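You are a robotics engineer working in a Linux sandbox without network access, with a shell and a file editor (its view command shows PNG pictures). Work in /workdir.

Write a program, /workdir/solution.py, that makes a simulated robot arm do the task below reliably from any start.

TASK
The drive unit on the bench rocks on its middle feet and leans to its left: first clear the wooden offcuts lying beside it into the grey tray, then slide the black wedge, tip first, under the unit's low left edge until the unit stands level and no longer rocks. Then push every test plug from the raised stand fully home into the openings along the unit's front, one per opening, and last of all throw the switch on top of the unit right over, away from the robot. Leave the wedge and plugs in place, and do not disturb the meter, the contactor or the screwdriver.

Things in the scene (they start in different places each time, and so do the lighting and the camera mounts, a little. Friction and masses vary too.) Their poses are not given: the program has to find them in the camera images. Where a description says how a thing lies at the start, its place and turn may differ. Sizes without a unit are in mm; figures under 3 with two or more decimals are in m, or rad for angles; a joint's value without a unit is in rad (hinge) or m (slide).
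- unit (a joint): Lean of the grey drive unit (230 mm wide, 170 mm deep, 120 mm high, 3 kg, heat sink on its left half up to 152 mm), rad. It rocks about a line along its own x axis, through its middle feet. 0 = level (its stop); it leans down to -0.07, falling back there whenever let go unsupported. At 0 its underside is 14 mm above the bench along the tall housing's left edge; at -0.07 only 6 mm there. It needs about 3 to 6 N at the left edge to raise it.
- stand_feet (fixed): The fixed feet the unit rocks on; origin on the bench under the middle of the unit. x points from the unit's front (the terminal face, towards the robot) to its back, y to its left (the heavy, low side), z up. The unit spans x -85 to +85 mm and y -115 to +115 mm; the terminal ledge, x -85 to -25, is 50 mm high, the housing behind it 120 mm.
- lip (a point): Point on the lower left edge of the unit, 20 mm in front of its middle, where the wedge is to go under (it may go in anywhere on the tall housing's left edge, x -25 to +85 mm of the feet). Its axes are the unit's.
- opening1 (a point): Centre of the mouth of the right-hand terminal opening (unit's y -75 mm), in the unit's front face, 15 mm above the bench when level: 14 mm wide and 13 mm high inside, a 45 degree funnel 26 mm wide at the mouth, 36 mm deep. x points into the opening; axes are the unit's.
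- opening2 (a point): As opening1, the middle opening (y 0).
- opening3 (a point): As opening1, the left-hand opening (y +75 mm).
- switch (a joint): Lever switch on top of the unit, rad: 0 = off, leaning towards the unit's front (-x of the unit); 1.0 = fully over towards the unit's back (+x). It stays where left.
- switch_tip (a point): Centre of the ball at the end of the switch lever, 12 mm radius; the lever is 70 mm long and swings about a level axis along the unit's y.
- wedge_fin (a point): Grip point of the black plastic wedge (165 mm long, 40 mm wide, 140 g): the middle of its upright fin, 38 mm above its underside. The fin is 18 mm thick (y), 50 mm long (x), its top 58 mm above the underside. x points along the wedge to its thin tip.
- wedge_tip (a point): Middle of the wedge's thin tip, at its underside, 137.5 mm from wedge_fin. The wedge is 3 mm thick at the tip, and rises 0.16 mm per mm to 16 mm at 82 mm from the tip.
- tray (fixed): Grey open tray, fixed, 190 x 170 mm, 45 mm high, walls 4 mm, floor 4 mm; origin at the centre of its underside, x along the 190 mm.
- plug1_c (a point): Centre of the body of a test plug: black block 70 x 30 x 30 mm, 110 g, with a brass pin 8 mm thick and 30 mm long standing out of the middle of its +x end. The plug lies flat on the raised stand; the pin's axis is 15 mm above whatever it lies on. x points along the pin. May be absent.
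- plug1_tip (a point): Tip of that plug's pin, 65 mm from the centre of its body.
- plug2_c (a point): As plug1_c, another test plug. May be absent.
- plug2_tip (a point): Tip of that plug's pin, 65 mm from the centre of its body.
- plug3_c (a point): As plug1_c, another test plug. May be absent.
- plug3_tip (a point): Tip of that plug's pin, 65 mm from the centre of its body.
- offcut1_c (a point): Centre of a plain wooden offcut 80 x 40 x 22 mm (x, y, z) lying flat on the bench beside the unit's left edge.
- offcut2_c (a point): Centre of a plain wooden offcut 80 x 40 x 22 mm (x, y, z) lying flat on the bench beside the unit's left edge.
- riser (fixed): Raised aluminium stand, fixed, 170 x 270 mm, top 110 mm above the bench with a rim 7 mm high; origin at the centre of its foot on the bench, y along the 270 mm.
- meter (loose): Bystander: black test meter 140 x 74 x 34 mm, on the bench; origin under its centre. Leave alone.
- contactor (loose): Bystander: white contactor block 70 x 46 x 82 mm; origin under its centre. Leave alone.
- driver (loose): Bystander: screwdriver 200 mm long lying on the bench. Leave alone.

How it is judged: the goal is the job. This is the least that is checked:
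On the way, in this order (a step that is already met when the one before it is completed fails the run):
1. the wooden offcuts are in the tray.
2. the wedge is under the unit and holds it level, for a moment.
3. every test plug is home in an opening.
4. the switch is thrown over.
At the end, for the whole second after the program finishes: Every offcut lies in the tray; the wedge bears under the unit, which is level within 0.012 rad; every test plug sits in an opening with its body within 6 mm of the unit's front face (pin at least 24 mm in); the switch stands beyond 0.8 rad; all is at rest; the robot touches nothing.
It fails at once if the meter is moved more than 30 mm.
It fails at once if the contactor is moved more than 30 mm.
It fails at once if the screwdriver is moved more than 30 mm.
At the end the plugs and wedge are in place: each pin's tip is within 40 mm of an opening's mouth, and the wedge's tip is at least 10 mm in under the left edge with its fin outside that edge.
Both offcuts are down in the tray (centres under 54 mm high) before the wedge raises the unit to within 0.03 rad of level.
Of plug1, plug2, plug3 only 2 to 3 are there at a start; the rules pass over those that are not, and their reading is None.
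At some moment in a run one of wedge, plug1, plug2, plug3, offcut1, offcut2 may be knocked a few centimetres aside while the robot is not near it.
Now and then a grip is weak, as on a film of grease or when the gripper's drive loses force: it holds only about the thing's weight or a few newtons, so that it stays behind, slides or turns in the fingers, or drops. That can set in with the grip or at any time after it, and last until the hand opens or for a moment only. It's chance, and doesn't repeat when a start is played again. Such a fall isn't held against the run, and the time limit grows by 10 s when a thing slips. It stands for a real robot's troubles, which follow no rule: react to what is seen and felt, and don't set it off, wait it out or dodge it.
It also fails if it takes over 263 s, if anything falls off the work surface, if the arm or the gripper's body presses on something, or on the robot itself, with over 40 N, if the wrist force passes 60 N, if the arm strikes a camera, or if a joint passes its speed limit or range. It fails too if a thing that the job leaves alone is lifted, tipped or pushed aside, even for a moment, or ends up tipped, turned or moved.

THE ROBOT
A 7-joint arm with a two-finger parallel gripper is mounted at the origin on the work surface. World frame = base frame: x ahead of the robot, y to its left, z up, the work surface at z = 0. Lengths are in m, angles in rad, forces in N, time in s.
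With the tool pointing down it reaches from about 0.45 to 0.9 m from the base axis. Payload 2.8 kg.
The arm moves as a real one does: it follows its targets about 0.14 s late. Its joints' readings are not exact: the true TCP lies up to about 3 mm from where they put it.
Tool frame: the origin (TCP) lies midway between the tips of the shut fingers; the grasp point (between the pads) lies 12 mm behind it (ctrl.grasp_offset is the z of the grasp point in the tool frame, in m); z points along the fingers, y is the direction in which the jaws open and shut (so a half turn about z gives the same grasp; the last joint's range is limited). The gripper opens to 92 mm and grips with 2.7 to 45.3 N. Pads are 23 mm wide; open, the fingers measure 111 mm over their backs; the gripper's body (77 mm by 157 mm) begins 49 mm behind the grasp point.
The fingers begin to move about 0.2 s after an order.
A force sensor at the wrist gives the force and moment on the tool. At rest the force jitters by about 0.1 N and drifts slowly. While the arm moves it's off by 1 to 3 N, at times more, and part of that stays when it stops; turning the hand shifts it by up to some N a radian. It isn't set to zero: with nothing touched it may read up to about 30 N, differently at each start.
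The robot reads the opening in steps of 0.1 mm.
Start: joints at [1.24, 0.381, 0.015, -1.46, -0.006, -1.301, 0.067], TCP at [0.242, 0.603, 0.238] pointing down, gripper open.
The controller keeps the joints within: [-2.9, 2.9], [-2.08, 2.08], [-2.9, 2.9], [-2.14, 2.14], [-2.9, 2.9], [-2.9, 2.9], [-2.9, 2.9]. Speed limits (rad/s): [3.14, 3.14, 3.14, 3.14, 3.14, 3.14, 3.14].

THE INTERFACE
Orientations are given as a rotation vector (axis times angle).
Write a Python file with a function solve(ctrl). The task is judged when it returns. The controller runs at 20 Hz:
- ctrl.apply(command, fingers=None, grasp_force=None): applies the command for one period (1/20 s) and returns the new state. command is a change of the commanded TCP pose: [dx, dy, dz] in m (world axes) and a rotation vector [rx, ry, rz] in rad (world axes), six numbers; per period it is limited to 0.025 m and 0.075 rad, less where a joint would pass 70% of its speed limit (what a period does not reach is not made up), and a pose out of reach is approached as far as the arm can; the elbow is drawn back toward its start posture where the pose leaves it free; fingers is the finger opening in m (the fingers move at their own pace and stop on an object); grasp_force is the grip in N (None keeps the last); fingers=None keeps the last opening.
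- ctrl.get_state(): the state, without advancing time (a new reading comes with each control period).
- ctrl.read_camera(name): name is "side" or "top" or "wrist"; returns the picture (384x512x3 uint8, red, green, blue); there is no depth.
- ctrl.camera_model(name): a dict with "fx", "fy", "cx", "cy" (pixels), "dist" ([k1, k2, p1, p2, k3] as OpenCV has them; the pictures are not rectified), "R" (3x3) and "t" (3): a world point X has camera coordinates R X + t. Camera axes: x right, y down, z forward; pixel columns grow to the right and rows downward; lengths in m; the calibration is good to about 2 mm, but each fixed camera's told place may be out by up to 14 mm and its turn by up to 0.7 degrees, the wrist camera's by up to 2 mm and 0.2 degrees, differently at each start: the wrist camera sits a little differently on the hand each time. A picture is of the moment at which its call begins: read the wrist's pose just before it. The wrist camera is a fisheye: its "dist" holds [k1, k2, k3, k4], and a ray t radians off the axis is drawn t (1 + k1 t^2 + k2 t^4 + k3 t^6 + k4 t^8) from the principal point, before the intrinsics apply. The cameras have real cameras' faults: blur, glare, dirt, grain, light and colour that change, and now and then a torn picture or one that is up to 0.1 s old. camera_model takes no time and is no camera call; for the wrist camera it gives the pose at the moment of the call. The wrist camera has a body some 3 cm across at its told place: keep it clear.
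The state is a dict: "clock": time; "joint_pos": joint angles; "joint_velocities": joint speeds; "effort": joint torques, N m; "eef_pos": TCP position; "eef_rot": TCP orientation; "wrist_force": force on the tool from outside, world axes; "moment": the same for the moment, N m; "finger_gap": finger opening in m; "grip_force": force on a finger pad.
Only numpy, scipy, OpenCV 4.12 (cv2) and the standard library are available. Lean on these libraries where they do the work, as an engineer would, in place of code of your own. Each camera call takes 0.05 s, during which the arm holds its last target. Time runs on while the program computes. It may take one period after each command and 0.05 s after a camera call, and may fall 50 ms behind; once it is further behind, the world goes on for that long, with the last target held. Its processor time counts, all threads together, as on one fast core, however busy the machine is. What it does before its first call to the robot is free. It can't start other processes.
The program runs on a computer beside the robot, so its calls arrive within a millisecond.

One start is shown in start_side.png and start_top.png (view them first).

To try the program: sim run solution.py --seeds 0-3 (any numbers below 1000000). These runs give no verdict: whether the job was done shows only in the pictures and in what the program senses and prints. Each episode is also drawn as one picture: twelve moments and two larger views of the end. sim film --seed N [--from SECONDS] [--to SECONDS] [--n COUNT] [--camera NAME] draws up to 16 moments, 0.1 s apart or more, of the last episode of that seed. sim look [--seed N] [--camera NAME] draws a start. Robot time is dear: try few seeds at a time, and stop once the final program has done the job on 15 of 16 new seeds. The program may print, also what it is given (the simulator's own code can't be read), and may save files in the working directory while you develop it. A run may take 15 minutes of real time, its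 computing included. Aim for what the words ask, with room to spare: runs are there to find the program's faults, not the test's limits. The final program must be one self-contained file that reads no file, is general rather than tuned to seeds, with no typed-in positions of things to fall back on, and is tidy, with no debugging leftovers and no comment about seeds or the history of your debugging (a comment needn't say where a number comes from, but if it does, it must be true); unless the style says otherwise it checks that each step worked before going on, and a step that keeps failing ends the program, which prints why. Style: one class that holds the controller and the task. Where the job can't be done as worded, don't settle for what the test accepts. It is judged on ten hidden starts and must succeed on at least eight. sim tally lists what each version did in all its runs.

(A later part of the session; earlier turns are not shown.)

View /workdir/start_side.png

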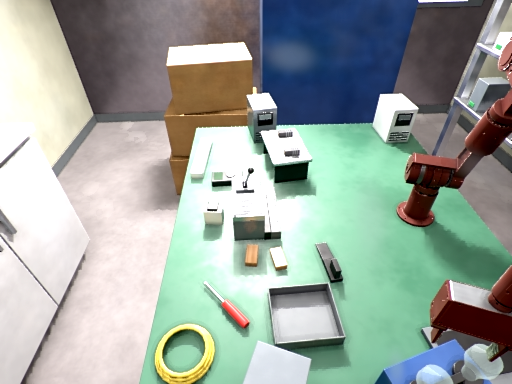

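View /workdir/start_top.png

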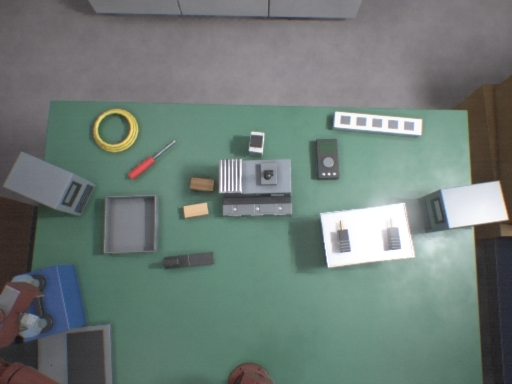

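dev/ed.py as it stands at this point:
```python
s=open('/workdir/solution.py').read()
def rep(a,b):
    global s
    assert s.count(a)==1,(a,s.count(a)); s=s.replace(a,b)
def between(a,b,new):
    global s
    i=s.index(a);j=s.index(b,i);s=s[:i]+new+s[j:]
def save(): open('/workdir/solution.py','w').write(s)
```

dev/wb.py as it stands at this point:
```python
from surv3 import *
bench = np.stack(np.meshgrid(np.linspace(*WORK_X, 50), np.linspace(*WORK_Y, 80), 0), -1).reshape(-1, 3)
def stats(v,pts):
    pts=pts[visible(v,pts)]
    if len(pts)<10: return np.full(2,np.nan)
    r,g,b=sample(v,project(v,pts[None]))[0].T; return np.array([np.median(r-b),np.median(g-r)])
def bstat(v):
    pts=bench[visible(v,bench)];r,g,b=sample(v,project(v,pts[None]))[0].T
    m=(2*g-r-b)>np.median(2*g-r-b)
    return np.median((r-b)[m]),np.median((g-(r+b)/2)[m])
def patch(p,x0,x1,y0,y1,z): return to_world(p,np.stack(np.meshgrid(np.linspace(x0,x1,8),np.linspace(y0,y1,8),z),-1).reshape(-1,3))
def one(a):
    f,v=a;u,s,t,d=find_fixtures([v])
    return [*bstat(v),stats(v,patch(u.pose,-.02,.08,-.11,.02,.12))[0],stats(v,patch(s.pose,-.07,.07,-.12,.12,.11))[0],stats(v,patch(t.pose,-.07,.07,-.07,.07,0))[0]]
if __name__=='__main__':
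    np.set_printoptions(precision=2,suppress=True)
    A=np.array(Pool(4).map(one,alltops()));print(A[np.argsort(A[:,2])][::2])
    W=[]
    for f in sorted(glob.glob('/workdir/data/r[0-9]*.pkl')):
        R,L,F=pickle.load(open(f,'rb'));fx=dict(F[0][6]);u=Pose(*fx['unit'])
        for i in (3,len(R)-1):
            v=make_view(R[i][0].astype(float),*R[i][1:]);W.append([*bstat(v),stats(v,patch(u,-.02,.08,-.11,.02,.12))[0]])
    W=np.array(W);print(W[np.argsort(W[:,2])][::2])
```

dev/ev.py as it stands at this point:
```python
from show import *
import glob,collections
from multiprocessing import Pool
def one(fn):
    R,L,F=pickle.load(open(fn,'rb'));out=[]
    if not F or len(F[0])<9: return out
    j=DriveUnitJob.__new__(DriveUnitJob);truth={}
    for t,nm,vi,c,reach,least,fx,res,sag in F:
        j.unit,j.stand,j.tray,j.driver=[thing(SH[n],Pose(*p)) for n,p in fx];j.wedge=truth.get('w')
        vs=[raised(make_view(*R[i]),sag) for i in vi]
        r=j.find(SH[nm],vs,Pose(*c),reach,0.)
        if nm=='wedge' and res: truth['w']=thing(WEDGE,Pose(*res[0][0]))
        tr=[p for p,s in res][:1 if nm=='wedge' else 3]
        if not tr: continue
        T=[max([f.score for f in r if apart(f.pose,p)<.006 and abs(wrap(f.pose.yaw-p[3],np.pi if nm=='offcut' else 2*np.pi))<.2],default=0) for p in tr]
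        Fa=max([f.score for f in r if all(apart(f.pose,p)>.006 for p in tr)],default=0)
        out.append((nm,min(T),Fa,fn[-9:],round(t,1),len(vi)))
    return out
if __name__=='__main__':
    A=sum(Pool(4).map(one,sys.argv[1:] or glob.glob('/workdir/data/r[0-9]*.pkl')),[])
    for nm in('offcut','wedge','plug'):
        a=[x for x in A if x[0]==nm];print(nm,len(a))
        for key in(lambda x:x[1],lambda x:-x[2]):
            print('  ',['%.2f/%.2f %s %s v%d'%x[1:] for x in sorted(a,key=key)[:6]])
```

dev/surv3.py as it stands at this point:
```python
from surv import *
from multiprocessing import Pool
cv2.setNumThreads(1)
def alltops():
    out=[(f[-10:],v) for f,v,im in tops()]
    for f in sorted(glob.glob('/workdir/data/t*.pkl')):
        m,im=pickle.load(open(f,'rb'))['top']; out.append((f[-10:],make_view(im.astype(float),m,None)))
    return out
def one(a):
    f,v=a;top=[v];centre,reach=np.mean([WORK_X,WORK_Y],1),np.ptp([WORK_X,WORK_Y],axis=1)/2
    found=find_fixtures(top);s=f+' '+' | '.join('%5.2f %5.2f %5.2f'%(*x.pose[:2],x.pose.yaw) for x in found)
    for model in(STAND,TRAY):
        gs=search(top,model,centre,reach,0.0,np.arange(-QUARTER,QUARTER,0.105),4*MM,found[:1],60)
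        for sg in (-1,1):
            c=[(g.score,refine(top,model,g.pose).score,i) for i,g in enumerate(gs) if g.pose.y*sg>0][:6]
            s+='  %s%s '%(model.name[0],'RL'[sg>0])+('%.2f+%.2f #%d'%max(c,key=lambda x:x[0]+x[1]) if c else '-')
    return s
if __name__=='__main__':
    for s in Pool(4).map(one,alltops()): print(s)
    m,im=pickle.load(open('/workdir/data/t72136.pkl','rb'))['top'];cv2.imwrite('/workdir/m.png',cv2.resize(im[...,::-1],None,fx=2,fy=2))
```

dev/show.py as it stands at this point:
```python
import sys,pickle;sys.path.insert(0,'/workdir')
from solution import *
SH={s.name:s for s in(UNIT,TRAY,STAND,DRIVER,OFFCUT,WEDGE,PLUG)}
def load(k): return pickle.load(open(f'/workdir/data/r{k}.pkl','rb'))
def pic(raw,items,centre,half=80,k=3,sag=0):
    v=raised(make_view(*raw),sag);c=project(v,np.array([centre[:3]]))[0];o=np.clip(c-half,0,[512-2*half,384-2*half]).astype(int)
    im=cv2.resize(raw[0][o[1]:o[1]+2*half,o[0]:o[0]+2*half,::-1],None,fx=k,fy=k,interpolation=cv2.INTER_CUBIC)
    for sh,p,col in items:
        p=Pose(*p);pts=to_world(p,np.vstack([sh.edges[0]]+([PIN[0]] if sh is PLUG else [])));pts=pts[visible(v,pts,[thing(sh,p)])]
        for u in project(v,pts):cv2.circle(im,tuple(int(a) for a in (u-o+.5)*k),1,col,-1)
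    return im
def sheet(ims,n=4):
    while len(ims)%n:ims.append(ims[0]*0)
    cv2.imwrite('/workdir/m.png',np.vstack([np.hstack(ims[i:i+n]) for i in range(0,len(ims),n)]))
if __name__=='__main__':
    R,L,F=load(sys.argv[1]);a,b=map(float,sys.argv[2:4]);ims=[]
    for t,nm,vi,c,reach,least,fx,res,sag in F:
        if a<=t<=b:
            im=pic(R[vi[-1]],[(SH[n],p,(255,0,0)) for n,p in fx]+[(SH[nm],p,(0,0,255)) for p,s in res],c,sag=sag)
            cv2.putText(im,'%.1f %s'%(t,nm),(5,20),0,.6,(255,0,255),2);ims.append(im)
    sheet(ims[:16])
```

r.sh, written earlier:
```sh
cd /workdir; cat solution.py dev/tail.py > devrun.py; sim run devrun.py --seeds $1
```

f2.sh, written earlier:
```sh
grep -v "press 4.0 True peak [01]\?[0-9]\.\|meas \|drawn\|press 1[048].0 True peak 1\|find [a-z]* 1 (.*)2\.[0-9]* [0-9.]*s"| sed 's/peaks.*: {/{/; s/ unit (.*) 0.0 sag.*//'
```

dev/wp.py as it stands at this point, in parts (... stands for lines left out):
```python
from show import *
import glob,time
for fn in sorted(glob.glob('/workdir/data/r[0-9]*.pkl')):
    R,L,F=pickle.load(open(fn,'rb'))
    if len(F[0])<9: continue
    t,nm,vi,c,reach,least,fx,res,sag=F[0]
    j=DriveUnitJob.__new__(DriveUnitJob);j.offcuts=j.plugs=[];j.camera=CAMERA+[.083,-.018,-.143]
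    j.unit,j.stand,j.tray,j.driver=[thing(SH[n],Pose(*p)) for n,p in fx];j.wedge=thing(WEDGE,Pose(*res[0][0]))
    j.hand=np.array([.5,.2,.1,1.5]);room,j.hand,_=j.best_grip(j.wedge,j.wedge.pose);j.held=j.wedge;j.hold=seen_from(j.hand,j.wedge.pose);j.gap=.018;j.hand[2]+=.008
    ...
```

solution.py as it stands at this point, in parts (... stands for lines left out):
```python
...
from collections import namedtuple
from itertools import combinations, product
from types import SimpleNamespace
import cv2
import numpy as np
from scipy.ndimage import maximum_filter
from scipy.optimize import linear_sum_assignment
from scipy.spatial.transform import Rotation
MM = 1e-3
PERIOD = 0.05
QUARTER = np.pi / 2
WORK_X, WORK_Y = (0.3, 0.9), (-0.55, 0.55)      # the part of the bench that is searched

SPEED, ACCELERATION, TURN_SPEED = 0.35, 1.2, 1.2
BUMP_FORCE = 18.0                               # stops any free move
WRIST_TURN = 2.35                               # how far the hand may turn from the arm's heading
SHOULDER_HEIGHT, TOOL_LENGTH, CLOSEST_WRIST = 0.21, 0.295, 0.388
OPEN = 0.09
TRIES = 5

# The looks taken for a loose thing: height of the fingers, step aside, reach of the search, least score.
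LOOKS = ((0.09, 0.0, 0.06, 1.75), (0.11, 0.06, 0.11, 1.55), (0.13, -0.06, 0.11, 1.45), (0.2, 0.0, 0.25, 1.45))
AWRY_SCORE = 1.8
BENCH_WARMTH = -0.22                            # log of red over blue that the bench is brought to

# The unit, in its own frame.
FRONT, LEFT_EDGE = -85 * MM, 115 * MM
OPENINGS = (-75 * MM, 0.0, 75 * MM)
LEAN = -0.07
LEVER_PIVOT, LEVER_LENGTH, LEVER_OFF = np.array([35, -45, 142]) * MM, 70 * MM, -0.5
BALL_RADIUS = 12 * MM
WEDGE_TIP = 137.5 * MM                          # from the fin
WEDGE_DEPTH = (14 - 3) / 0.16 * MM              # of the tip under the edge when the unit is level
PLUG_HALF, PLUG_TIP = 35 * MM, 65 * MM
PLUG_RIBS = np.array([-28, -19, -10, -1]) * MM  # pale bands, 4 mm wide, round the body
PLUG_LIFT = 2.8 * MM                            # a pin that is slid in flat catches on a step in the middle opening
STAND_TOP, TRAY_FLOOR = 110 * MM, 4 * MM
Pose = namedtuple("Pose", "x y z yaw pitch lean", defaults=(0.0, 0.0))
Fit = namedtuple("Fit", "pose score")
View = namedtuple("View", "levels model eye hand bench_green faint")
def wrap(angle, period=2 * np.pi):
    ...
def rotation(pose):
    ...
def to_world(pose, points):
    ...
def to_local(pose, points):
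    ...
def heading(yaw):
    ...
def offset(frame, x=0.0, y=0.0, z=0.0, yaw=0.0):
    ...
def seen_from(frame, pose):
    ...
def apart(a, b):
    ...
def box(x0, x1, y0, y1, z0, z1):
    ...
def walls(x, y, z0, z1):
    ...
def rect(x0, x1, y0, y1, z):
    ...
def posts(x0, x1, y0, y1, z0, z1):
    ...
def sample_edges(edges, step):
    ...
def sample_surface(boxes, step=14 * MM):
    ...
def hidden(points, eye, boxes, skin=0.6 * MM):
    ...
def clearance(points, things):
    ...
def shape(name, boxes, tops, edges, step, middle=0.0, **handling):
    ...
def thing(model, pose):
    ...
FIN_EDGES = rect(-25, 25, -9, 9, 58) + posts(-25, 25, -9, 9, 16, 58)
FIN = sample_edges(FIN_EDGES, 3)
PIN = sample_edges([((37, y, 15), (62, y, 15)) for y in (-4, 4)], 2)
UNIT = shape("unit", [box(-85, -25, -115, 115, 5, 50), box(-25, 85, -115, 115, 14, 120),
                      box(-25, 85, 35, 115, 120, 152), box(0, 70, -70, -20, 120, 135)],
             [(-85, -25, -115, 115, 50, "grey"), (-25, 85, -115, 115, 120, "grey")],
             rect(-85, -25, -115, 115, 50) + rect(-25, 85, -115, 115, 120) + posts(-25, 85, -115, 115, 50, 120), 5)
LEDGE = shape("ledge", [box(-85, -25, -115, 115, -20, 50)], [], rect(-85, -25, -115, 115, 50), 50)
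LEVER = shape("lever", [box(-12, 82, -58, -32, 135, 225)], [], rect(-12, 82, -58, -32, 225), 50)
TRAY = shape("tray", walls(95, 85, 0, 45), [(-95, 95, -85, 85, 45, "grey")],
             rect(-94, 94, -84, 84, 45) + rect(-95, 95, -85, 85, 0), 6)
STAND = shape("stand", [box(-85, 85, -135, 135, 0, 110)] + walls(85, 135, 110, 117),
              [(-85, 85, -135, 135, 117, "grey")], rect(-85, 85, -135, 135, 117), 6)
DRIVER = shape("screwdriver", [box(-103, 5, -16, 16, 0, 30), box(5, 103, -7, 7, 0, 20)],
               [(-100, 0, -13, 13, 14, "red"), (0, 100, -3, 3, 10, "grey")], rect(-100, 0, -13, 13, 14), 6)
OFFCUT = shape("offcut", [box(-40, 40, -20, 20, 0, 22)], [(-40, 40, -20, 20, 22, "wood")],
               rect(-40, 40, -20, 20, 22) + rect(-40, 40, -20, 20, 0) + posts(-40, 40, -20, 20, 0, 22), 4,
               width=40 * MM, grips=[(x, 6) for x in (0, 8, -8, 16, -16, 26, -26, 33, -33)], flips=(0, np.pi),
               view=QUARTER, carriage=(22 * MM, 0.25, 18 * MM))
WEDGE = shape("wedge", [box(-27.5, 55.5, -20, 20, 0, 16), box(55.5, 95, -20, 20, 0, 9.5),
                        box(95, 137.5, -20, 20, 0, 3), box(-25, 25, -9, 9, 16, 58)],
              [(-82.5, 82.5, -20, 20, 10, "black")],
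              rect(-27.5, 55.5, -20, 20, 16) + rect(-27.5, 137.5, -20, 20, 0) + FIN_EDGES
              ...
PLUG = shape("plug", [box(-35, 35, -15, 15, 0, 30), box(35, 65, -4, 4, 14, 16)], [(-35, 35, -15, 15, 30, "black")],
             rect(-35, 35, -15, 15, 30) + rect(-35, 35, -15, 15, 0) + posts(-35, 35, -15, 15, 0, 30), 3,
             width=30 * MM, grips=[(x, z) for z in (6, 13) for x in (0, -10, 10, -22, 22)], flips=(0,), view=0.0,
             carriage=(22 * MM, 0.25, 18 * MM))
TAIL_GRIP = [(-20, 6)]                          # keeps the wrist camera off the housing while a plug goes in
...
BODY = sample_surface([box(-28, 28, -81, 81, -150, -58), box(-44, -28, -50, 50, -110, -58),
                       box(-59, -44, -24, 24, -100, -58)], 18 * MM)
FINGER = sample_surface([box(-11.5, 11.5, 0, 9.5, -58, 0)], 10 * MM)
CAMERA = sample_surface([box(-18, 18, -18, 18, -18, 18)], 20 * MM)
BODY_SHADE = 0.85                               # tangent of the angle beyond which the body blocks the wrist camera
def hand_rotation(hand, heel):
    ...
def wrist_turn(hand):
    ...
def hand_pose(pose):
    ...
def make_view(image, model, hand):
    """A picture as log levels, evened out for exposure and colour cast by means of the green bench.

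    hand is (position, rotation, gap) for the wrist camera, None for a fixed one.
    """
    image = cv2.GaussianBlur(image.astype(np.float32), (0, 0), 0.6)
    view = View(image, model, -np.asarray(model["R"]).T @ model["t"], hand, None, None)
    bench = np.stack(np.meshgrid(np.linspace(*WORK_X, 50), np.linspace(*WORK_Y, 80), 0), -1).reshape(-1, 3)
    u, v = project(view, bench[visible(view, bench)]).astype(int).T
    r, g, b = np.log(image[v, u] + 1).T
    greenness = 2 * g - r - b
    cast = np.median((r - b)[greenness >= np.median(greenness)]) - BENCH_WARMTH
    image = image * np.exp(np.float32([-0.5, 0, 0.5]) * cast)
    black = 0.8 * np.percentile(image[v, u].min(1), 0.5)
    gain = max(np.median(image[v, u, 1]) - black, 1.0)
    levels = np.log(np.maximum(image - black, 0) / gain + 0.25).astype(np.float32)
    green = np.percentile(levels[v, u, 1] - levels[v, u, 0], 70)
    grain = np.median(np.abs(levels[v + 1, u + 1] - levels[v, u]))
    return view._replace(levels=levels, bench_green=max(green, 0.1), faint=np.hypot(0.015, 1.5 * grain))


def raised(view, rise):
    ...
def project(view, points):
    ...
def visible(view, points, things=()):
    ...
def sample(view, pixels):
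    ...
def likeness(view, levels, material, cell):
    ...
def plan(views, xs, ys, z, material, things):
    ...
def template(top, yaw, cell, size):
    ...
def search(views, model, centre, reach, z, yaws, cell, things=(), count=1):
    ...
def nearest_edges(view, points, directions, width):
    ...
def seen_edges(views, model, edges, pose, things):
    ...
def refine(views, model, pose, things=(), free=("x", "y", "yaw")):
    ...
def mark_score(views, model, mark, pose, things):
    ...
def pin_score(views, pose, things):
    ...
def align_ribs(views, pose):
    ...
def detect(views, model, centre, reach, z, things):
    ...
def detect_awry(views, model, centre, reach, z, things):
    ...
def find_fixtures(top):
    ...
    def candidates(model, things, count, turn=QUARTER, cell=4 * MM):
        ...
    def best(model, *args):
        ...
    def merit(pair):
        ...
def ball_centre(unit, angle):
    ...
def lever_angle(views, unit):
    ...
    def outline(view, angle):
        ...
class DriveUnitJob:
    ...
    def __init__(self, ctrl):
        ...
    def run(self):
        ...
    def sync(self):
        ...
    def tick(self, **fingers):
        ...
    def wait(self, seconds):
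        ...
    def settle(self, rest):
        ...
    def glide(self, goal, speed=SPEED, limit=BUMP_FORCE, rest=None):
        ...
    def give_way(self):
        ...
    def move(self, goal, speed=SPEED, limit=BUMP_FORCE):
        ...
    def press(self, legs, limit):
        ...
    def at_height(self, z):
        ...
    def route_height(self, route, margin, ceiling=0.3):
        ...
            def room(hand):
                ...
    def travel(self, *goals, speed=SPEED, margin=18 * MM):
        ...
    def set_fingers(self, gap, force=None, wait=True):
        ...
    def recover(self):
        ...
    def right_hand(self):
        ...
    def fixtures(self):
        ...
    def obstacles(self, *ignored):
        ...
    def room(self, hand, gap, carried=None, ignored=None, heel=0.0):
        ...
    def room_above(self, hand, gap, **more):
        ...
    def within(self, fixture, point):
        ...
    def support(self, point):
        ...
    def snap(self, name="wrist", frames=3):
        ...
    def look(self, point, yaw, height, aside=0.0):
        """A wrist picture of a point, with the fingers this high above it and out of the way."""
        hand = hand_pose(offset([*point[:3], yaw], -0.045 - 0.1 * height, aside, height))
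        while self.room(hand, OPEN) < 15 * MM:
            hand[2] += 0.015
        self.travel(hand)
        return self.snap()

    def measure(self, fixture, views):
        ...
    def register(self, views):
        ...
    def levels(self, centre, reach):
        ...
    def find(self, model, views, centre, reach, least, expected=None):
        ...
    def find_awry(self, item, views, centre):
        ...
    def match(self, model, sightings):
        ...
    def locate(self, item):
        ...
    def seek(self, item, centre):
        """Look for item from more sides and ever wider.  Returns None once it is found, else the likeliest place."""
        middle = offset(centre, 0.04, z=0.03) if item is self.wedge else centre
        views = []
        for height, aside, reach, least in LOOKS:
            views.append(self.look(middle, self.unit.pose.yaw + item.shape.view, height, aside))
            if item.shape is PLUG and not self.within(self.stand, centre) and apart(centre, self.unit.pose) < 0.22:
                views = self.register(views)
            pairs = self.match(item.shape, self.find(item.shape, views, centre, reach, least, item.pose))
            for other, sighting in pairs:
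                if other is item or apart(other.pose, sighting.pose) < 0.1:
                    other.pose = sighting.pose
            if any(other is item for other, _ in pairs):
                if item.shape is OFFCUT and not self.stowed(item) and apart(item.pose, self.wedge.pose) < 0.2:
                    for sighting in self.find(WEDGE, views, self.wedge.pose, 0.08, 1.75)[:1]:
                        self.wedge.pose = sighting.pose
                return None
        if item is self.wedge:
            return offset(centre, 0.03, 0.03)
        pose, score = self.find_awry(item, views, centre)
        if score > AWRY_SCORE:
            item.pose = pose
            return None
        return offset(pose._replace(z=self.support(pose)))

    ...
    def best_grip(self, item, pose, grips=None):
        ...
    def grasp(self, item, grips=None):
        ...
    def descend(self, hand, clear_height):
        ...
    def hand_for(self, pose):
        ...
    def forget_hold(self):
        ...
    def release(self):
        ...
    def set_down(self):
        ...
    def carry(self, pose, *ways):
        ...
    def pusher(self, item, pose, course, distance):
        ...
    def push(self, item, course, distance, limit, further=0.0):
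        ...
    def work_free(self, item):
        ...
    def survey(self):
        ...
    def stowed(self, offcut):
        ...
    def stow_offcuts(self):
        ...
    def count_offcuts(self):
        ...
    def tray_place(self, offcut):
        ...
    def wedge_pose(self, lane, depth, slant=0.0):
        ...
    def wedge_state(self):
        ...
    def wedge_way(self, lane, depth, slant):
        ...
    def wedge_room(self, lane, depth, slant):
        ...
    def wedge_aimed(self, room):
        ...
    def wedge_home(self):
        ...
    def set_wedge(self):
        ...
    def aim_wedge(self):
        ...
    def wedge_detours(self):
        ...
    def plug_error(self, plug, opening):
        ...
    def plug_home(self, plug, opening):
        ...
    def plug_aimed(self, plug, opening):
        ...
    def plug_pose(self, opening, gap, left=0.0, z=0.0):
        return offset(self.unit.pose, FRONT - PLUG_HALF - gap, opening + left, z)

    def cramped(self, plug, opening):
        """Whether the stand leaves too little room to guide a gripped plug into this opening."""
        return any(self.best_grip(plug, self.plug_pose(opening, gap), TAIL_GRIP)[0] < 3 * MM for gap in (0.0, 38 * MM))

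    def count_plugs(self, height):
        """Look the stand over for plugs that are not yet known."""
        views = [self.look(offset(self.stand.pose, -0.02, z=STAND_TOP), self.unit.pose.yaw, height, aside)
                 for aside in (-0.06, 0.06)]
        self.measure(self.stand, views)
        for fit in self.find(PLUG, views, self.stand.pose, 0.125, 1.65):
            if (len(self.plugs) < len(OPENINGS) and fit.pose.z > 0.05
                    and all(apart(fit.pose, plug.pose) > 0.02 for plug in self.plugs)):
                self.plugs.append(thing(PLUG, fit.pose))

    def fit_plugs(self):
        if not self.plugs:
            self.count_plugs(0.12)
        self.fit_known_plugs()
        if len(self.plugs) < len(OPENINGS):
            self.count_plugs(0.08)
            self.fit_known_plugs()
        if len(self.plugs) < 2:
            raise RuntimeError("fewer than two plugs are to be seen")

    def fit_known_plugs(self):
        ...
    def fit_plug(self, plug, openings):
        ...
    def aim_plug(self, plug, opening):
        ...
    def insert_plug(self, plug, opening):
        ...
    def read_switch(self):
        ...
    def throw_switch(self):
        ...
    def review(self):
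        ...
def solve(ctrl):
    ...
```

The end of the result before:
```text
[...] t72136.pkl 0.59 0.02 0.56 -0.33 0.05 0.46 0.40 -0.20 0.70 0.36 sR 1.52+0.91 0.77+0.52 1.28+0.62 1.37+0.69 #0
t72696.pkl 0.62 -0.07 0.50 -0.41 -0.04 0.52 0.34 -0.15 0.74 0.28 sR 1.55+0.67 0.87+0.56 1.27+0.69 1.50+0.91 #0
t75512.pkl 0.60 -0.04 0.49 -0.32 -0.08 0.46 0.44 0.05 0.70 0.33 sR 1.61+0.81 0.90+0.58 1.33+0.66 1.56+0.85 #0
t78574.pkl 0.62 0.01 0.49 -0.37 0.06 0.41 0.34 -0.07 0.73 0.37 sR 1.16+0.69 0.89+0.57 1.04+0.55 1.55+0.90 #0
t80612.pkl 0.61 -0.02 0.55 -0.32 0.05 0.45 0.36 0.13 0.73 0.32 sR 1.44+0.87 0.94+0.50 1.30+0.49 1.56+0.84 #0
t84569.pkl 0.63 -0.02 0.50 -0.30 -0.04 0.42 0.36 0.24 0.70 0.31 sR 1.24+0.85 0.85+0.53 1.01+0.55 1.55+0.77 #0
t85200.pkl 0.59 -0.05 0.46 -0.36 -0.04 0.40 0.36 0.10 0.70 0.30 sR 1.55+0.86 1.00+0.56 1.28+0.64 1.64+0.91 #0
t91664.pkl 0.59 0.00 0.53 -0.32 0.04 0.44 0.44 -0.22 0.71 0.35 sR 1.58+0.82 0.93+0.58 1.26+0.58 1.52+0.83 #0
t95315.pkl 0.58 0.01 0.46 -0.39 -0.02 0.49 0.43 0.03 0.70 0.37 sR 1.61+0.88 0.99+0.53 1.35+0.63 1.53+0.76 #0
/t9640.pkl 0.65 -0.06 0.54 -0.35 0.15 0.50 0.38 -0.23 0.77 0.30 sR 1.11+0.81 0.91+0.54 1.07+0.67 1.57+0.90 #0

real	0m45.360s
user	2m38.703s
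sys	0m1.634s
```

```bash
cd /workdir/dev && python3 - <<'E'
from ed import *
between('''    r, g, b = np.log(image[v, u] + 1).T''','''    green = np.percentile''','''    black = 0.8 * np.percentile(image[v, u].min(1), 0.5)
    image = np.maximum(image - black, 0) / max(np.median(image[v, u, 1]) - black, 1.0)
    for _ in range(2):
        r, g, b = np.log(image[v, u] + 0.25).T
        greenness = 2 * g - r - b
        cast = np.median((r - b)[greenness >= np.median(greenness)]) - BENCH_WARMTH
        image = image * np.exp(np.float32([-0.5, 0, 0.5]) * cast)
    levels = np.log(image + 0.25).astype(np.float32)
''')
rep("BENCH_WARMTH = -0.22                            # log of red over blue that the bench is brought to","BENCH_WARMTH = -0.26                            # red less blue, in log levels, that the bench is brought to")
between("# The looks taken for a loose thing","AWRY_SCORE",'''# The looks taken for a loose thing, far enough apart to escape a glare: height of the fingers, step aside,
# whether the hand is turned crosswise, reach of the search, least score.
LOOKS = ((0.09, 0.0, False, 0.06, 1.75), (0.11, 0.06, False, 0.11, 1.55), (0.1, 0.1, True, 0.11, 1.5),
         (0.13, -0.11, False, 0.11, 1.45), (0.2, 0.0, False, 0.25, 1.5))
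''')
between('''        for height, aside, reach, least in LOOKS:''','''            for other, sighting in pairs:''','''        for height, aside, crosswise, reach, least in LOOKS:
            turn = QUARTER - item.shape.view if crosswise else item.shape.view
            views.append(self.look(middle, self.unit.pose.yaw + turn, height, aside))
            if item.shape is PLUG and not self.within(self.stand, centre) and apart(centre, self.unit.pose) < 0.22:
                views = self.register(views)
            sightings = self.find(item.shape, views, centre, reach, least, item.pose)
            if not sightings and len(views) > 1:
                sightings = self.find(item.shape, views[-1:], centre, reach, CLEAR_SCORE, item.pose)
            pairs = self.match(item.shape, sightings)
''')
rep("LOOKS = ((0.09, 0.0, False, 0.06, 1.75),","LOOKS = ((0.09, 0.0, False, 0.06, CLEAR_SCORE),")
rep("AWRY_SCORE = 1.8\n","")
rep("# The looks taken for a loose thing, far","""CLEAR_SCORE, AWRY_SCORE = 1.75, 1.8             # least scores of a sighting in one picture, and of a thing awry
# The looks taken for a loose thing, far""")
rep("self.wedge.pose, 0.08, 1.75)","self.wedge.pose, 0.08, CLEAR_SCORE)")
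rep('''aside, height))
        while self.room''','''aside, height))
        hand[:2] *= max(1, CLOSEST_LOOK / np.hypot(*hand[:2]))
        while self.room''')
rep("OPEN = 0.09\n","CLOSEST_LOOK = 0.33                             # of the fingers to the arm's base\nOPEN = 0.09\n")
rep('''    def count_plugs(self, height):
        """Look the stand over for plugs that are not yet known."""
        views = [self.look(offset(self.stand.pose, -0.02, z=STAND_TOP), self.unit.pose.yaw, height, aside)
                 for aside in (-0.06, 0.06)]
''','''    def count_plugs(self, height, spread):
        """Look the stand over for plugs that are not yet known."""
        views = [self.look(offset(self.stand.pose, -0.02, z=STAND_TOP), self.unit.pose.yaw, height, aside)
                 for aside in (-spread, spread)]
''')
rep("self.count_plugs(0.12)","self.count_plugs(0.12, 0.06)")
rep("self.count_plugs(0.08)","self.count_plugs(0.08, 0.09)")
save()
E
sed -i 's/glob.glob(.\/workdir\/data\/r\[0-9\]\*.pkl.))/[f for f in glob.glob("\/workdir\/data\/r[0-9]*.pkl") if "78292" not in f])/' ev.py
python3 wb.py | awk 'NR%3==1'; python3 ev.py; python3 surv3.py | awk '{print $1,$2,$3,$7,$11,$12,$18,$21,$24,$27,$28}' | column -c 200; awk 'length>120' ../solution.py
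```

```text
[[-0.24  0.24 -0.22 -0.33 -0.13]
 [-0.25  0.29 -0.18 -0.12 -0.12]
 [-0.25  0.28 -0.16 -0.14 -0.11]
 [-0.26  0.3  -0.16 -0.07 -0.09]
 [-0.26  0.28 -0.15 -0.07 -0.13]
 [-0.25  0.28 -0.14 -0.13 -0.11]
 [-0.25  0.25 -0.14 -0.12 -0.12]
 [-0.26  0.25 -0.13 -0.09 -0.08]
 [-0.25  0.3  -0.12 -0.1  -0.12]
 [-0.25  0.23 -0.09 -0.08 -0.07]
 [-0.24  0.31 -0.19]
 [-0.27  0.3  -0.17]
 [-0.26  0.31 -0.15]
 [-0.27  0.25 -0.14]
 [-0.26  0.3  -0.14]
 [-0.27  0.32 -0.12]
 [-0.26  0.35 -0.11]
 [-0.26  0.37 -0.1 ]
 [-0.28  0.46 -0.03]]
offcut 153
   ['1.85/1.67 14130.pkl 28.8 v1', '1.93/0.97 14130.pkl 30.0 v1', '2.14/0.00 17337.pkl 38.9 v1', '2.21/0.00 54626.pkl 9.4 v3', '2.24/0.00 17337.pkl 19.5 v1', '2.26/0.00 r9464.pkl 9.2 v3']
   ['1.85/1.67 14130.pkl 28.8 v1', '2.62/1.50 11703.pkl 32.9 v1', '2.63/1.40 24864.pkl 13.7 v1', '2.40/1.36 54626.pkl 138.6 v1', '2.48/1.34 77095.pkl 31.3 v1', '2.36/1.31 54626.pkl 34.1 v1']
wedge 131
   ['1.43/0.00 48609.pkl 37.8 v2', '1.46/0.00 69006.pkl 62.2 v2', '1.50/0.41 69006.pkl 120.3 v1', '1.55/0.00 67339.pkl 63.8 v1', '1.60/0.00 77095.pkl 101.4 v1', '1.60/0.00 78296.pkl 126.4 v2']
   ['2.24/1.39 54626.pkl 141.2 v1', '2.32/1.37 93493.pkl 13.6 v1', '1.83/1.27 24864.pkl 116.8 v1', '1.93/1.24 41634.pkl 113.0 v1', '1.70/1.23 44811.pkl 57.8 v1', '1.85/1.23 98366.pkl 124.2 v1']
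plug 251
   ['1.67/0.68 67339.pkl 141.2 v1', '1.69/0.00 67339.pkl 138.7 v2', '1.71/0.00 78296.pkl 129.5 v1', '1.76/0.00 11703.pkl 132.0 v1', '1.76/0.00 41634.pkl 78.1 v1', '1.79/0.00 98366.pkl 128.3 v1']
   ['2.60/1.56 41634.pkl 58.4 v2', '2.49/1.55 54626.pkl 57.8 v2', '2.19/1.54 41634.pkl 82.3 v2', '2.27/1.54 25809.pkl 65.2 v2', '2.71/1.54 17337.pkl 111.3 v1', '2.20/1.53 96496.pkl 60.5 v2']
bash: column: command not found
Exception ignored on flushing sys.stdout:
BrokenPipeError: [Errno 32] Broken pipe
```

```bash
cd /workdir/dev && python3 surv3.py | awk '{printf "%s %s %s %s %s | ", $1,$2,$7,$11,$12; if(NR%4==0) print ""}'; echo; ls -tr ../data/t*.pkl | awk '{printf "%d:%s ", NR+398, substr($1,9,6)}'
```

```text
r11703.pkl 0.64 -0.31 0.44 -0.02 | r14130.pkl 0.64 -0.35 0.35 0.12 | r17337.pkl 0.63 -0.32 0.40 -0.13 | r19751.pkl 0.56 -0.40 0.36 0.05 | 
r21832.pkl 0.57 -0.35 0.41 -0.24 | r24864.pkl 0.64 -0.36 0.40 0.18 | r25809.pkl 0.63 -0.38 0.41 -0.05 | r41634.pkl 0.61 -0.37 0.37 -0.19 | 
r44811.pkl 0.58 -0.36 0.43 -0.23 | r48609.pkl 0.66 -0.36 0.37 -0.24 | r50684.pkl 0.60 -0.35 0.44 0.14 | r52823.pkl 0.57 -0.32 0.46 0.15 | 
r54626.pkl 0.58 -0.34 0.40 0.24 | /r6157.pkl 0.65 -0.33 0.39 0.14 | r67339.pkl 0.56 -0.35 0.44 -0.11 | r69006.pkl 0.63 -0.35 0.41 0.07 | 
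r75565.pkl 0.62 -0.31 0.39 -0.18 | r77095.pkl 0.57 -0.36 0.43 -0.14 | r78292.pkl 0.61 -0.30 0.43 0.15 | r78296.pkl 0.59 -0.37 0.44 0.25 | 
r89303.pkl 0.64 -0.33 0.47 -0.03 | r93493.pkl 0.62 -0.41 0.36 0.09 | /r9464.pkl 0.59 -0.39 0.44 0.22 | r96496.pkl 0.62 -0.40 0.39 -0.18 | 
r98366.pkl 0.65 -0.32 0.39 0.08 | r99090.pkl 0.57 -0.39 0.41 -0.16 | t11986.pkl 0.59 -0.29 0.39 -0.12 | t17547.pkl 0.58 -0.37 0.42 -0.20 | 
t21403.pkl 0.60 -0.37 0.43 0.19 | t23964.pkl 0.65 -0.30 0.43 -0.14 | t26904.pkl 0.59 -0.34 0.43 0.10 | t27809.pkl 0.53 -0.35 0.45 0.13 | 
t32663.pkl 0.68 -0.39 0.40 0.20 | /t3349.pkl 0.67 -0.38 0.42 -0.06 | /t3692.pkl 0.57 -0.33 0.43 -0.20 | t37363.pkl 0.62 -0.37 0.33 -0.03 | 
/t3814.pkl 0.59 -0.30 0.47 0.10 | t39324.pkl 0.55 -0.36 0.43 -0.08 | t41258.pkl 0.61 -0.36 0.42 0.02 | t41453.pkl 0.59 -0.39 0.44 -0.03 | 
t42020.pkl 0.65 -0.33 0.37 -0.02 | t47279.pkl 0.58 -0.36 0.35 0.11 | t49642.pkl 0.64 -0.39 0.37 0.09 | t61193.pkl 0.55 -0.31 0.46 0.03 | 
/t6450.pkl 0.58 -0.39 0.39 0.05 | t65184.pkl 0.67 -0.37 0.43 0.17 | t71338.pkl 0.57 -0.34 0.43 -0.06 | t72136.pkl 0.59 -0.33 0.40 -0.20 | 
t72696.pkl 0.62 -0.41 0.34 -0.15 | t75512.pkl 0.60 -0.32 0.44 0.05 | t78574.pkl 0.62 -0.37 0.34 -0.07 | t80612.pkl 0.61 -0.32 0.36 0.13 | 
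t84569.pkl 0.63 -0.30 0.36 0.24 | t85200.pkl 0.59 -0.36 0.36 0.10 | t91664.pkl 0.59 -0.32 0.44 -0.22 | t95315.pkl 0.58 -0.39 0.43 0.03 | 
/t9640.pkl 0.65 -0.35 0.38 -0.23 | 
399:t72136 400:t32663 401:t9640. 402:t80612 403:t27809 404:t61193 405:t3349. 406:t37363 407:t75512 408:t95315 409:t72696 410:t3814. 411:t17547 412:t47279 413:t21403 414:t6450. 415:t91664 416:t41258 417:t84569 418:t78574 419:t26904 420:t85200 421:t41453 422:t11986 423:t42020 424:t65184 425:t23964 426:t49642 427:t3692. 428:t39324 429:t71338
```

```bash
cd /workdir && sh r.sh 305,306,400,403 | sh f2.sh | grep -v "find [a-z]* [0-9] .*[2]\.[0-9][0-9] "
```

```text
seed 305: ran (170.74 s, 25.49 s of it while the program computed)
  {'wrist_N': 18.6, 'joint_speed': 0.5}
  printed:
     36.1 find wedge 1  0.2s
     37.3 find wedge 2 (441.1 145.7 0 4.655)1.41 0.5s
     37.3  wedge [-0.2147  0.046  -0.0786]
     48.5  wedge [ 0.0126 -0.0178  0.0029]
     57.9 find wedge 1  0.2s
     59.0 find wedge 2  0.4s
     59.0 find wedge 1  0.3s
     62.3 find wedge 3  0.5s
     62.3 find wedge 1  0.3s
     65.7 find wedge 4  0.6s
     65.7 find wedge 1  0.3s
     68.0 find wedge 5  1.0s
     68.0 find wedge 1  0.4s
     70.6 find wedge 1  0.2s
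     71.8 find wedge 2  0.5s
     71.8 find wedge 1  0.3s
     75.1 find wedge 3  0.6s
     75.1 find wedge 1  0.3s
     78.6 find wedge 4  0.8s
     78.6 find wedge 1  0.3s
     81.2 find wedge 5  1.1s
     81.2 find wedge 1 (663.5 131.9 0 4.734)1.81 0.4s
     81.2  wedge [0.0146 0.0647 0.0008]
     97.2 find plug 1 (494.6 14.0 0 -0.020)1.93 0.2s
     97.2  plug err [ 0.0372 -0.0066 -0.0457]
    104.4 find plug 1 (531.3 16.4 0 -0.004)1.74 0.2s
    104.4  plug err [ 0.0007 -0.0038 -0.0269]
    116.3  plug err [ 0.0372 -0.0051 -0.0385]
    123.3  plug err [ 0.0023 -0.0007 -0.0149]
    127.3 find plug 2  0.8s
    135.1 switch 0.9800000000000003
    140.3 find wedge 1  0.2s
    141.5 find wedge 2  0.5s
    141.5 find wedge 1  0.3s
    144.7 find wedge 3  0.6s
    144.7 find wedge 1  0.3s
    148.2 find wedge 4  0.8s
    148.2 find wedge 1  0.3s
    150.7 find wedge 5  1.1s
    150.7 find wedge 1  0.4s
    153.2 find wedge 1  0.2s
    154.4 find wedge 2  0.4s
    154.4 find wedge 1  0.3s
    157.7 find wedge 3  0.6s
    157.7 find wedge 1  0.3s
    161.3 find wedge 4  0.7s
    161.3 find wedge 1  0.3s
    163.8 find wedge 5  1.0s
    163.8 find wedge 1 (663.5 131.0 0 4.739)1.76 0.4s
    163.8  wedge [0.0144 0.0679 0.0051]
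    167.9  plug err [ 0.0022  0.0003 -0.0012]
    169.1 find plug 1 (530.9 16.6 0 -0.003)1.70 0.2s
    169.1  plug err [ 0.0006 -0.0032 -0.028 ]
    Job done after 169 s.
    key 48609
seed 306: ran (126.35 s, 10.25 s of it while the program computed)
  {'wrist_N': 18.48, 'joint_speed': 0.54}
  printed:
     34.6  wedge [-0.1584  0.0577 -0.0243]
     46.1  wedge [ 0.0121 -0.0152  0.0002]
     55.3 find wedge 1  0.2s
     56.4 find wedge 2 (581.4 199.4 0 4.811)1.57 0.5s
     56.4  wedge [0.0152 0.0668 0.014 ]
     73.5  plug err [ 0.0372 -0.0009 -0.0177]
     80.6  plug err [ 0.0009 -0.0007  0.0062]
     94.7  plug err [ 0.0381 -0.003  -0.0043]
    101.8 find plug 1 (461.7 4.2 0 0.100)1.99 0.2s
    101.8  plug err [ 0.0014 -0.0007  0.0072]
    106.1 find plug 2  0.7s
    114.0 switch 1.0000000000000002
    119.0 find wedge 1  0.2s
    120.1 find wedge 2 (581.4 200.3 0 4.800)1.39 0.5s
    120.1  wedge [ 0.0156  0.0694 -0.0047]
    123.4  plug err [ 0.0004 -0.0038 -0.0086]
    124.8 find plug 1 (462.1 3.4 0 0.070)1.96 0.2s
    124.8  plug err [ 0.0007 -0.0033 -0.0274]
    Job done after 125 s.
    key 72136
seed 400: ran (121.17 s, 8.88 s of it while the program computed)
  {'wrist_N': 18.58, 'joint_speed': 0.4}
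  printed:
     22.6 find offcut 1 (449.1 381.5 4 1.334)1.69 0.1s
     36.8 find wedge 1 (461.2 165.3 0 4.545)1.86 0.2s
     36.8  wedge [-0.199   0.0259 -0.1414]
     46.8  wedge [ 0.0124 -0.0177  0.0007]
     56.3 find wedge 1 (657.1 120.3 0 4.679)1.59 0.2s
     56.3  wedge [ 0.0131  0.0669 -0.0079]
     71.3  plug err [ 0.0383 -0.0045 -0.0242]
     78.4 find plug 1 (520.8 13.3 0 -0.051)1.97 0.2s
     78.4  plug err [-0.0001 -0.0035 -0.0265]
     90.8  plug err [ 0.038  -0.0034 -0.0208]
     98.1  plug err [0.0009 0.0015 0.0213]
    102.1 find plug 2  0.7s
    109.9 switch 1.0000000000000002
    115.3 find wedge 1 (657.6 120.6 0 4.683)1.48 0.2s
    115.3  wedge [ 0.0135  0.0688 -0.0016]
    118.2 find plug 1 (520.8 13.4 0 -0.041)1.97 0.2s
    118.2  plug err [ 0.     -0.0027 -0.0155]
    119.5  plug err [ 0.0012 -0.0016 -0.0117]
    Job done after 120 s.
    key 9640
seed 403: ran (132.67 s, 10.27 s of it while the program computed)
  {'wrist_N': 18.11, 'joint_speed': 0.55}
  printed:
     36.4  wedge [-0.147   0.0299 -0.0449]
     45.8  wedge [ 0.0131 -0.0163 -0.0022]
     55.2 find wedge 1 (607.0 174.7 0 4.818)1.64 0.2s
     55.2  wedge [0.0168 0.0648 0.0043]
     59.4 find plug 2 (525.0 -344.0 110 0.091)1.96 (544.5 -310.1 110 0.154)1.92 0.7s
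     61.5 DRAG plug
     81.0  plug err [ 0.039  -0.003  -0.0107]
     88.4  plug err [-0.     -0.0035 -0.0112]
    101.2  plug err [ 0.0384 -0.0026 -0.0106]
    108.2  plug err [ 0.0012 -0.0021 -0.0036]
    112.4 find plug 2  0.8s
    120.2 switch 1.0000000000000002
    125.1 find wedge 1  0.2s
    126.3 find wedge 2  0.5s
    126.3 find wedge 1 (607.3 173.4 0 4.830)1.46 0.3s
    126.3  wedge [0.0167 0.0678 0.0198]
    129.7  plug err [ 0.0013 -0.0021 -0.0074]
    131.1  plug err [ 0.0001 -0.0029 -0.0083]
    Job done after 131 s.
    key 80612
4 run
```

```bash
cd /workdir/dev && cat > wd2.py <<'E'
from show import *
R,L,F=load(48609);ims=[]
done=set()
for t,nm,vi,c,reach,least,fx,res,sag in F:
    if nm!='wedge' or not 55<t<82 or vi[-1] in done: continue
    done.add(vi[-1]);im=R[vi[-1]][0][...,::-1].copy();cv2.putText(im,'%.1f %s'%(t,np.round(R[vi[-1]][2][0],2)),(5,20),0,.6,(255,0,255),2);ims.append(im)
sheet(ims,4)
E
python3 wd2.py
```

View /workdir/m.png

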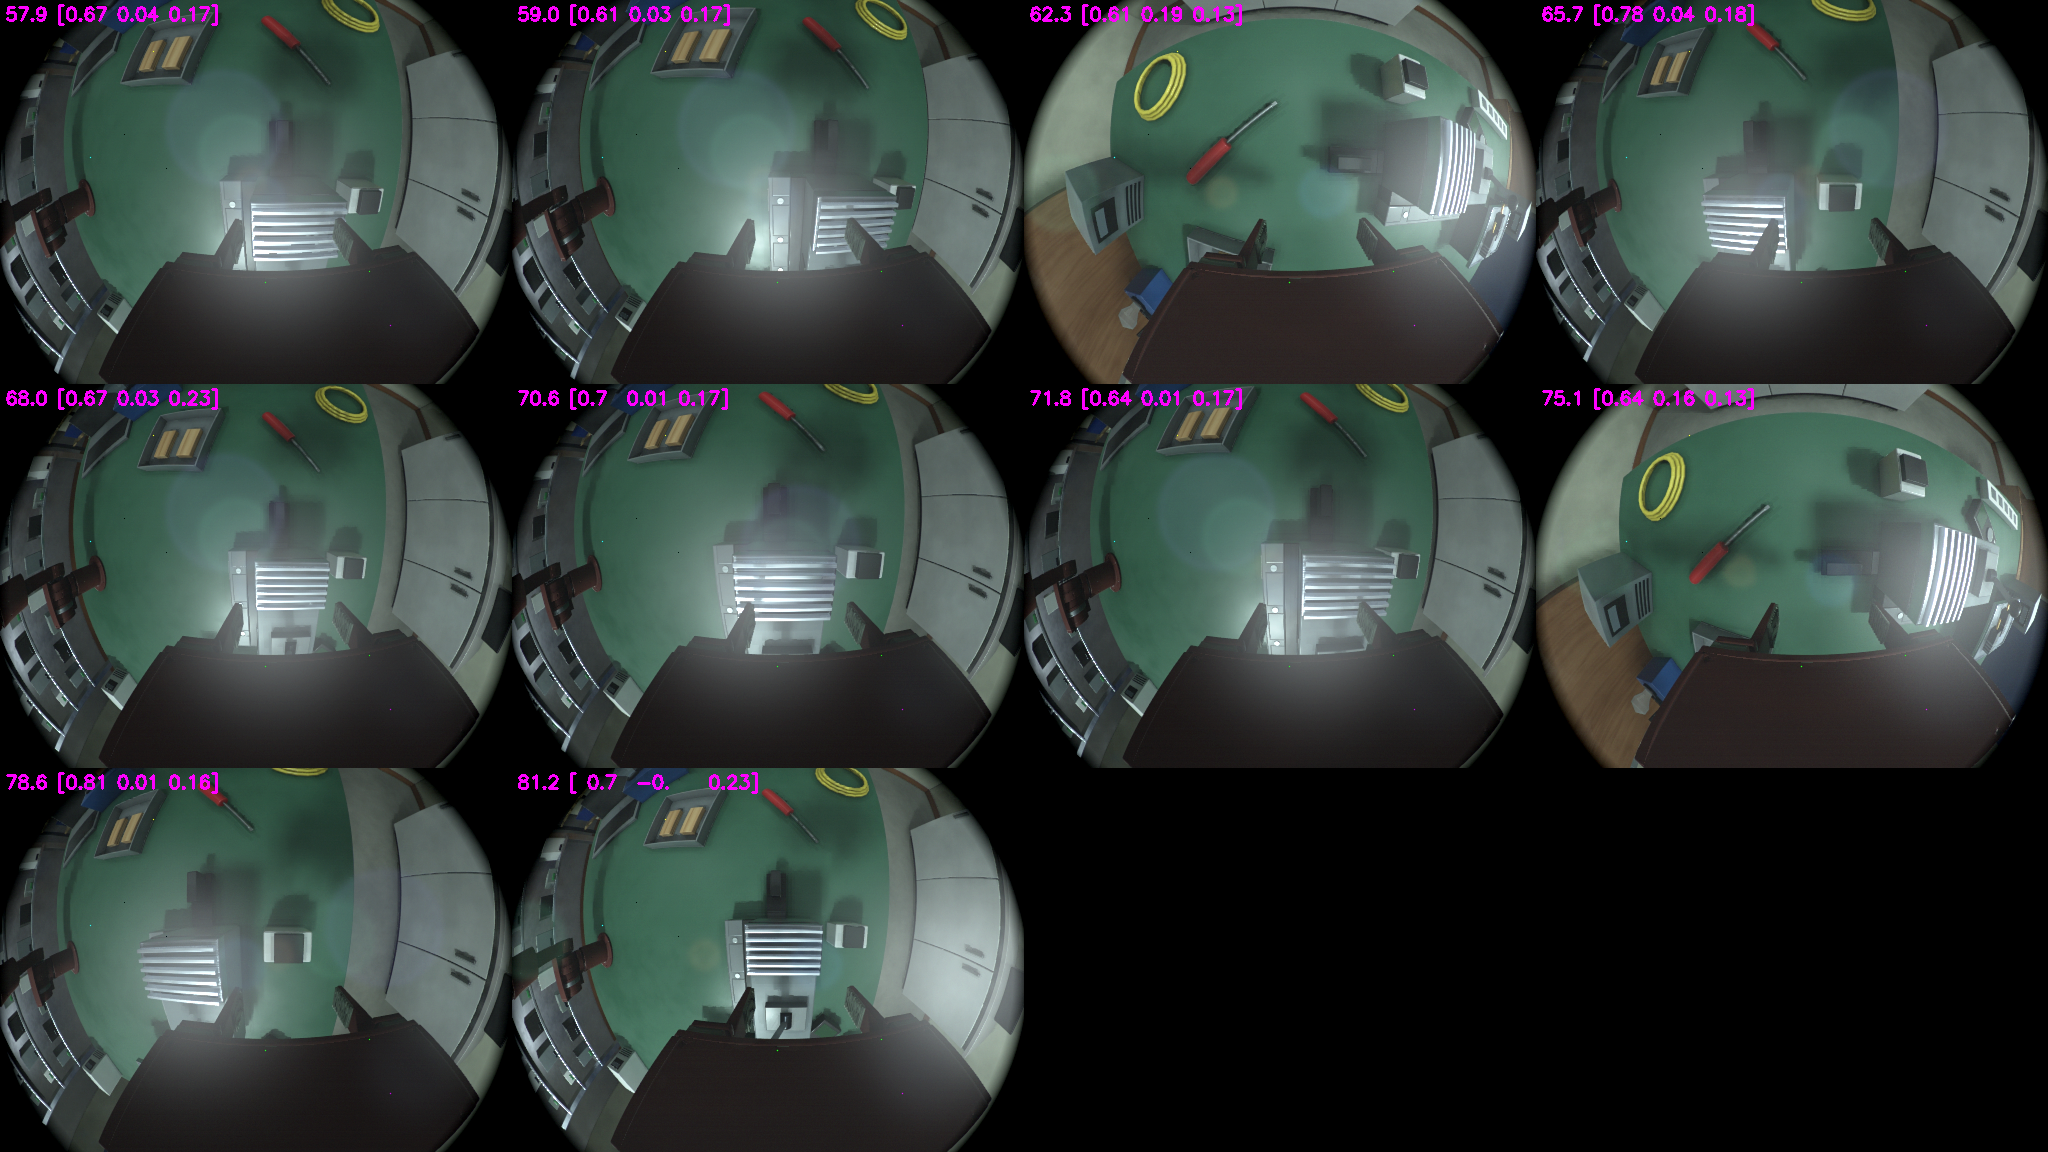

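```bash
cd /workdir/dev && cat > wd3.py <<'E'
from show import *
import glob
from multiprocessing import Pool
cv2.setNumThreads(1)
def edge(views,p,things):
    r=refine(views,WEDGE,p,things); return Fit(r.pose,r.score+mark_score(views,WEDGE,FIN,r.pose,things))
def one(fn):
    R,L,F=pickle.load(open(fn,'rb'));out=[];done=set()
    if not F or len(F[0])<9: return out
    for t,nm,vi,c,reach,least,fx,res,sag in F:
        if nm!='wedge' or vi[-1] in done: continue
        things=[thing(SH[n],Pose(*p)) for n,p in fx];c=Pose(*c);l=seen_from(things[0].pose,c)
        if not(.17<l.y<.2 and -.01<l.x<.07): continue
        done.add(vi[-1])
        v=[raised(make_view(R[vi[-1]][0].astype(float),*R[vi[-1]][1:]),sag)]
        e=edge(v,c,things)
        if len(vi)>2 and 'r48609' not in fn: continue
        riv=[edge(v,offset(c,x*MM,y*MM),things) for x in(-40,-30,-20,-12,0,12,20) for y in (-24,-12,0,12,24) if (x,y)!=(0,0)]
        far=[r for r in riv if apart(r.pose,e.pose)>6*MM]
        d=max(detect(v,WEDGE,c,.06,0.,things),key=lambda f:f.score)
        out.append('%s %5.1f v%d edge %.2f moved %.1f rival %.2f median %.2f | det %.2f %s'%(fn[-9:-4],t,len(vi),e.score,apart(e.pose,c)*1e3,max(r.score for r in far),np.median([r.score for r in far]),d.score,apart(d.pose,c)<.012))
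    return out
if __name__=='__main__':
    A=sum(Pool(4).map(one,glob.glob('/workdir/data/r[0-9]*.pkl')),[])
    for a in sorted(A,key=lambda a:a.split('edge')[1])[:60]: print(a)
E
python3 wd3.py
```

```text
48609 140.3 v1 edge 0.70 moved 3.1 rival 0.69 median 0.38 | det 0.44 False
48609 141.5 v2 edge 0.72 moved 1.0 rival 0.76 median 0.32 | det 0.54 False
48609  68.0 v5 edge 0.73 moved 3.0 rival 0.72 median 0.54 | det 0.66 False
48609 150.7 v5 edge 0.73 moved 3.0 rival 0.76 median 0.50 | det 0.51 False
48609  59.0 v2 edge 0.74 moved 1.1 rival 0.78 median 0.31 | det 0.59 False
48609  57.9 v1 edge 0.77 moved 1.2 rival 0.67 median 0.37 | det 0.54 False
54626 141.2 v1 edge 0.82 moved 0.2 rival 1.66 median 0.81 | det 2.24 False
80612 125.1 v1 edge 0.87 moved 1.3 rival 0.63 median 0.41 | det 0.88 False
48609 148.2 v4 edge 0.89 moved 1.5 rival 0.61 median 0.30 | det 0.62 True
48609 144.7 v3 edge 0.93 moved 4.8 rival 0.74 median 0.45 | det 0.81 False
48609  65.7 v4 edge 0.95 moved 1.4 rival 0.65 median 0.34 | det 0.69 True
72136 119.0 v1 edge 0.99 moved 1.5 rival 0.90 median 0.42 | det 1.52 False
48609  62.3 v3 edge 0.99 moved 4.5 rival 0.82 median 0.45 | det 0.90 True
72136  55.3 v1 edge 1.21 moved 0.3 rival 1.09 median 0.59 | det 1.66 False
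69006  61.1 v1 edge 1.28 moved 0.7 rival 1.01 median 0.56 | det 1.32 True
78292  62.3 v1 edge 1.31 moved 0.5 rival 1.04 median 0.61 | det 1.69 True
78296 126.4 v2 edge 1.32 moved 0.2 rival 1.15 median 0.66 | det 1.66 True
67339  63.8 v1 edge 1.35 moved 1.9 rival 1.13 median 0.59 | det 1.55 True
72136 120.1 v2 edge 1.37 moved 0.3 rival 1.04 median 0.50 | det 1.51 True
r9640 115.3 v1 edge 1.37 moved 0.6 rival 1.07 median 0.58 | det 1.48 True
78296 125.2 v1 edge 1.37 moved 0.9 rival 1.12 median 0.72 | det 1.67 True
11703 127.5 v2 edge 1.38 moved 1.3 rival 1.12 median 0.49 | det 1.53 True
11703 126.3 v1 edge 1.39 moved 0.8 rival 1.20 median 0.61 | det 1.69 True
80612  55.2 v1 edge 1.39 moved 1.0 rival 1.20 median 0.66 | det 1.64 True
r9640  56.3 v1 edge 1.40 moved 0.8 rival 1.09 median 0.62 | det 1.59 True
80612 126.3 v2 edge 1.40 moved 1.3 rival 1.08 median 0.47 | det 1.46 True
98366 124.2 v1 edge 1.40 moved 1.4 rival 1.24 median 0.68 | det 1.85 True
19751  51.1 v1 edge 1.42 moved 2.0 rival 1.19 median 0.60 | det 1.74 True
96496 126.4 v1 edge 1.44 moved 0.1 rival 1.20 median 0.68 | det 1.71 True
72136  56.4 v2 edge 1.44 moved 0.8 rival 1.05 median 0.50 | det 1.63 True
69006 120.3 v1 edge 1.44 moved 1.4 rival 1.02 median 0.69 | det 1.50 True
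77095 101.4 v1 edge 1.45 moved 0.9 rival 1.31 median 0.82 | det 1.60 True
77095  53.0 v1 edge 1.47 moved 1.1 rival 1.29 median 0.72 | det 1.63 True
52823 137.2 v1 edge 1.48 moved 0.8 rival 1.09 median 0.56 | det 1.75 True
24864  56.1 v1 edge 1.48 moved 2.4 rival 1.29 median 0.59 | det 1.85 True
44811  57.8 v1 edge 1.48 moved 2.5 rival 1.30 median 0.81 | det 1.70 True
52823  55.7 v1 edge 1.49 moved 0.8 rival 1.12 median 0.56 | det 1.73 True
24864 116.8 v1 edge 1.49 moved 0.9 rival 1.20 median 0.59 | det 1.83 True
r6157 131.0 v2 edge 1.50 moved 0.4 rival 1.14 median 0.59 | det 1.86 True
75565 140.3 v1 edge 1.50 moved 0.6 rival 1.22 median 0.67 | det 1.87 True
98366  53.2 v1 edge 1.50 moved 2.1 rival 1.31 median 0.67 | det 1.90 True
77095 145.3 v1 edge 1.51 moved 0.4 rival 1.23 median 0.80 | det 1.65 True
25809 121.1 v1 edge 1.51 moved 0.8 rival 1.27 median 0.69 | det 1.74 True
93493  68.5 v1 edge 1.51 moved 2.5 rival 1.34 median 0.79 | det 1.88 True
69006  62.2 v2 edge 1.52 moved 0.7 rival 1.18 median 0.72 | det 1.59 True
96496  55.8 v1 edge 1.53 moved 0.1 rival 1.18 median 0.78 | det 1.82 True
44811  56.5 v1 edge 1.53 moved 1.2 rival 1.25 median 0.67 | det 1.75 True
17337  64.1 v1 edge 1.53 moved 1.7 rival 1.37 median 0.63 | det 1.90 True
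r6157  57.2 v2 edge 1.53 moved 5.4 rival 1.22 median 0.73 | det 1.88 True
78296  52.0 v1 edge 1.54 moved 0.6 rival 1.25 median 0.75 | det 1.89 True
19751 107.3 v1 edge 1.54 moved 0.8 rival 1.29 median 0.65 | det 1.81 True
41634  54.1 v1 edge 1.55 moved 1.3 rival 1.23 median 0.65 | det 1.93 True
11703  55.2 v1 edge 1.55 moved 2.7 rival 1.14 median 0.50 | det 1.84 True
41634 113.0 v1 edge 1.56 moved 0.5 rival 1.28 median 0.66 | det 1.93 True
44811  55.3 v1 edge 1.56 moved 3.7 rival 1.43 median 0.78 | det 1.78 True
r6157  56.0 v1 edge 1.57 moved 5.4 rival 1.31 median 0.72 | det 2.02 True
14130  57.1 v1 edge 1.59 moved 2.6 rival 1.40 median 0.71 | det 1.96 True
93493  56.1 v1 edge 1.61 moved 0.0 rival 1.35 median 0.87 | det 1.94 True
99090  52.9 v1 edge 1.61 moved 2.0 rival 1.27 median 0.57 | det 1.84 True
93493  57.2 v1 edge 1.62 moved 1.0 rival 1.27 median 0.82 | det 1.86 True
```

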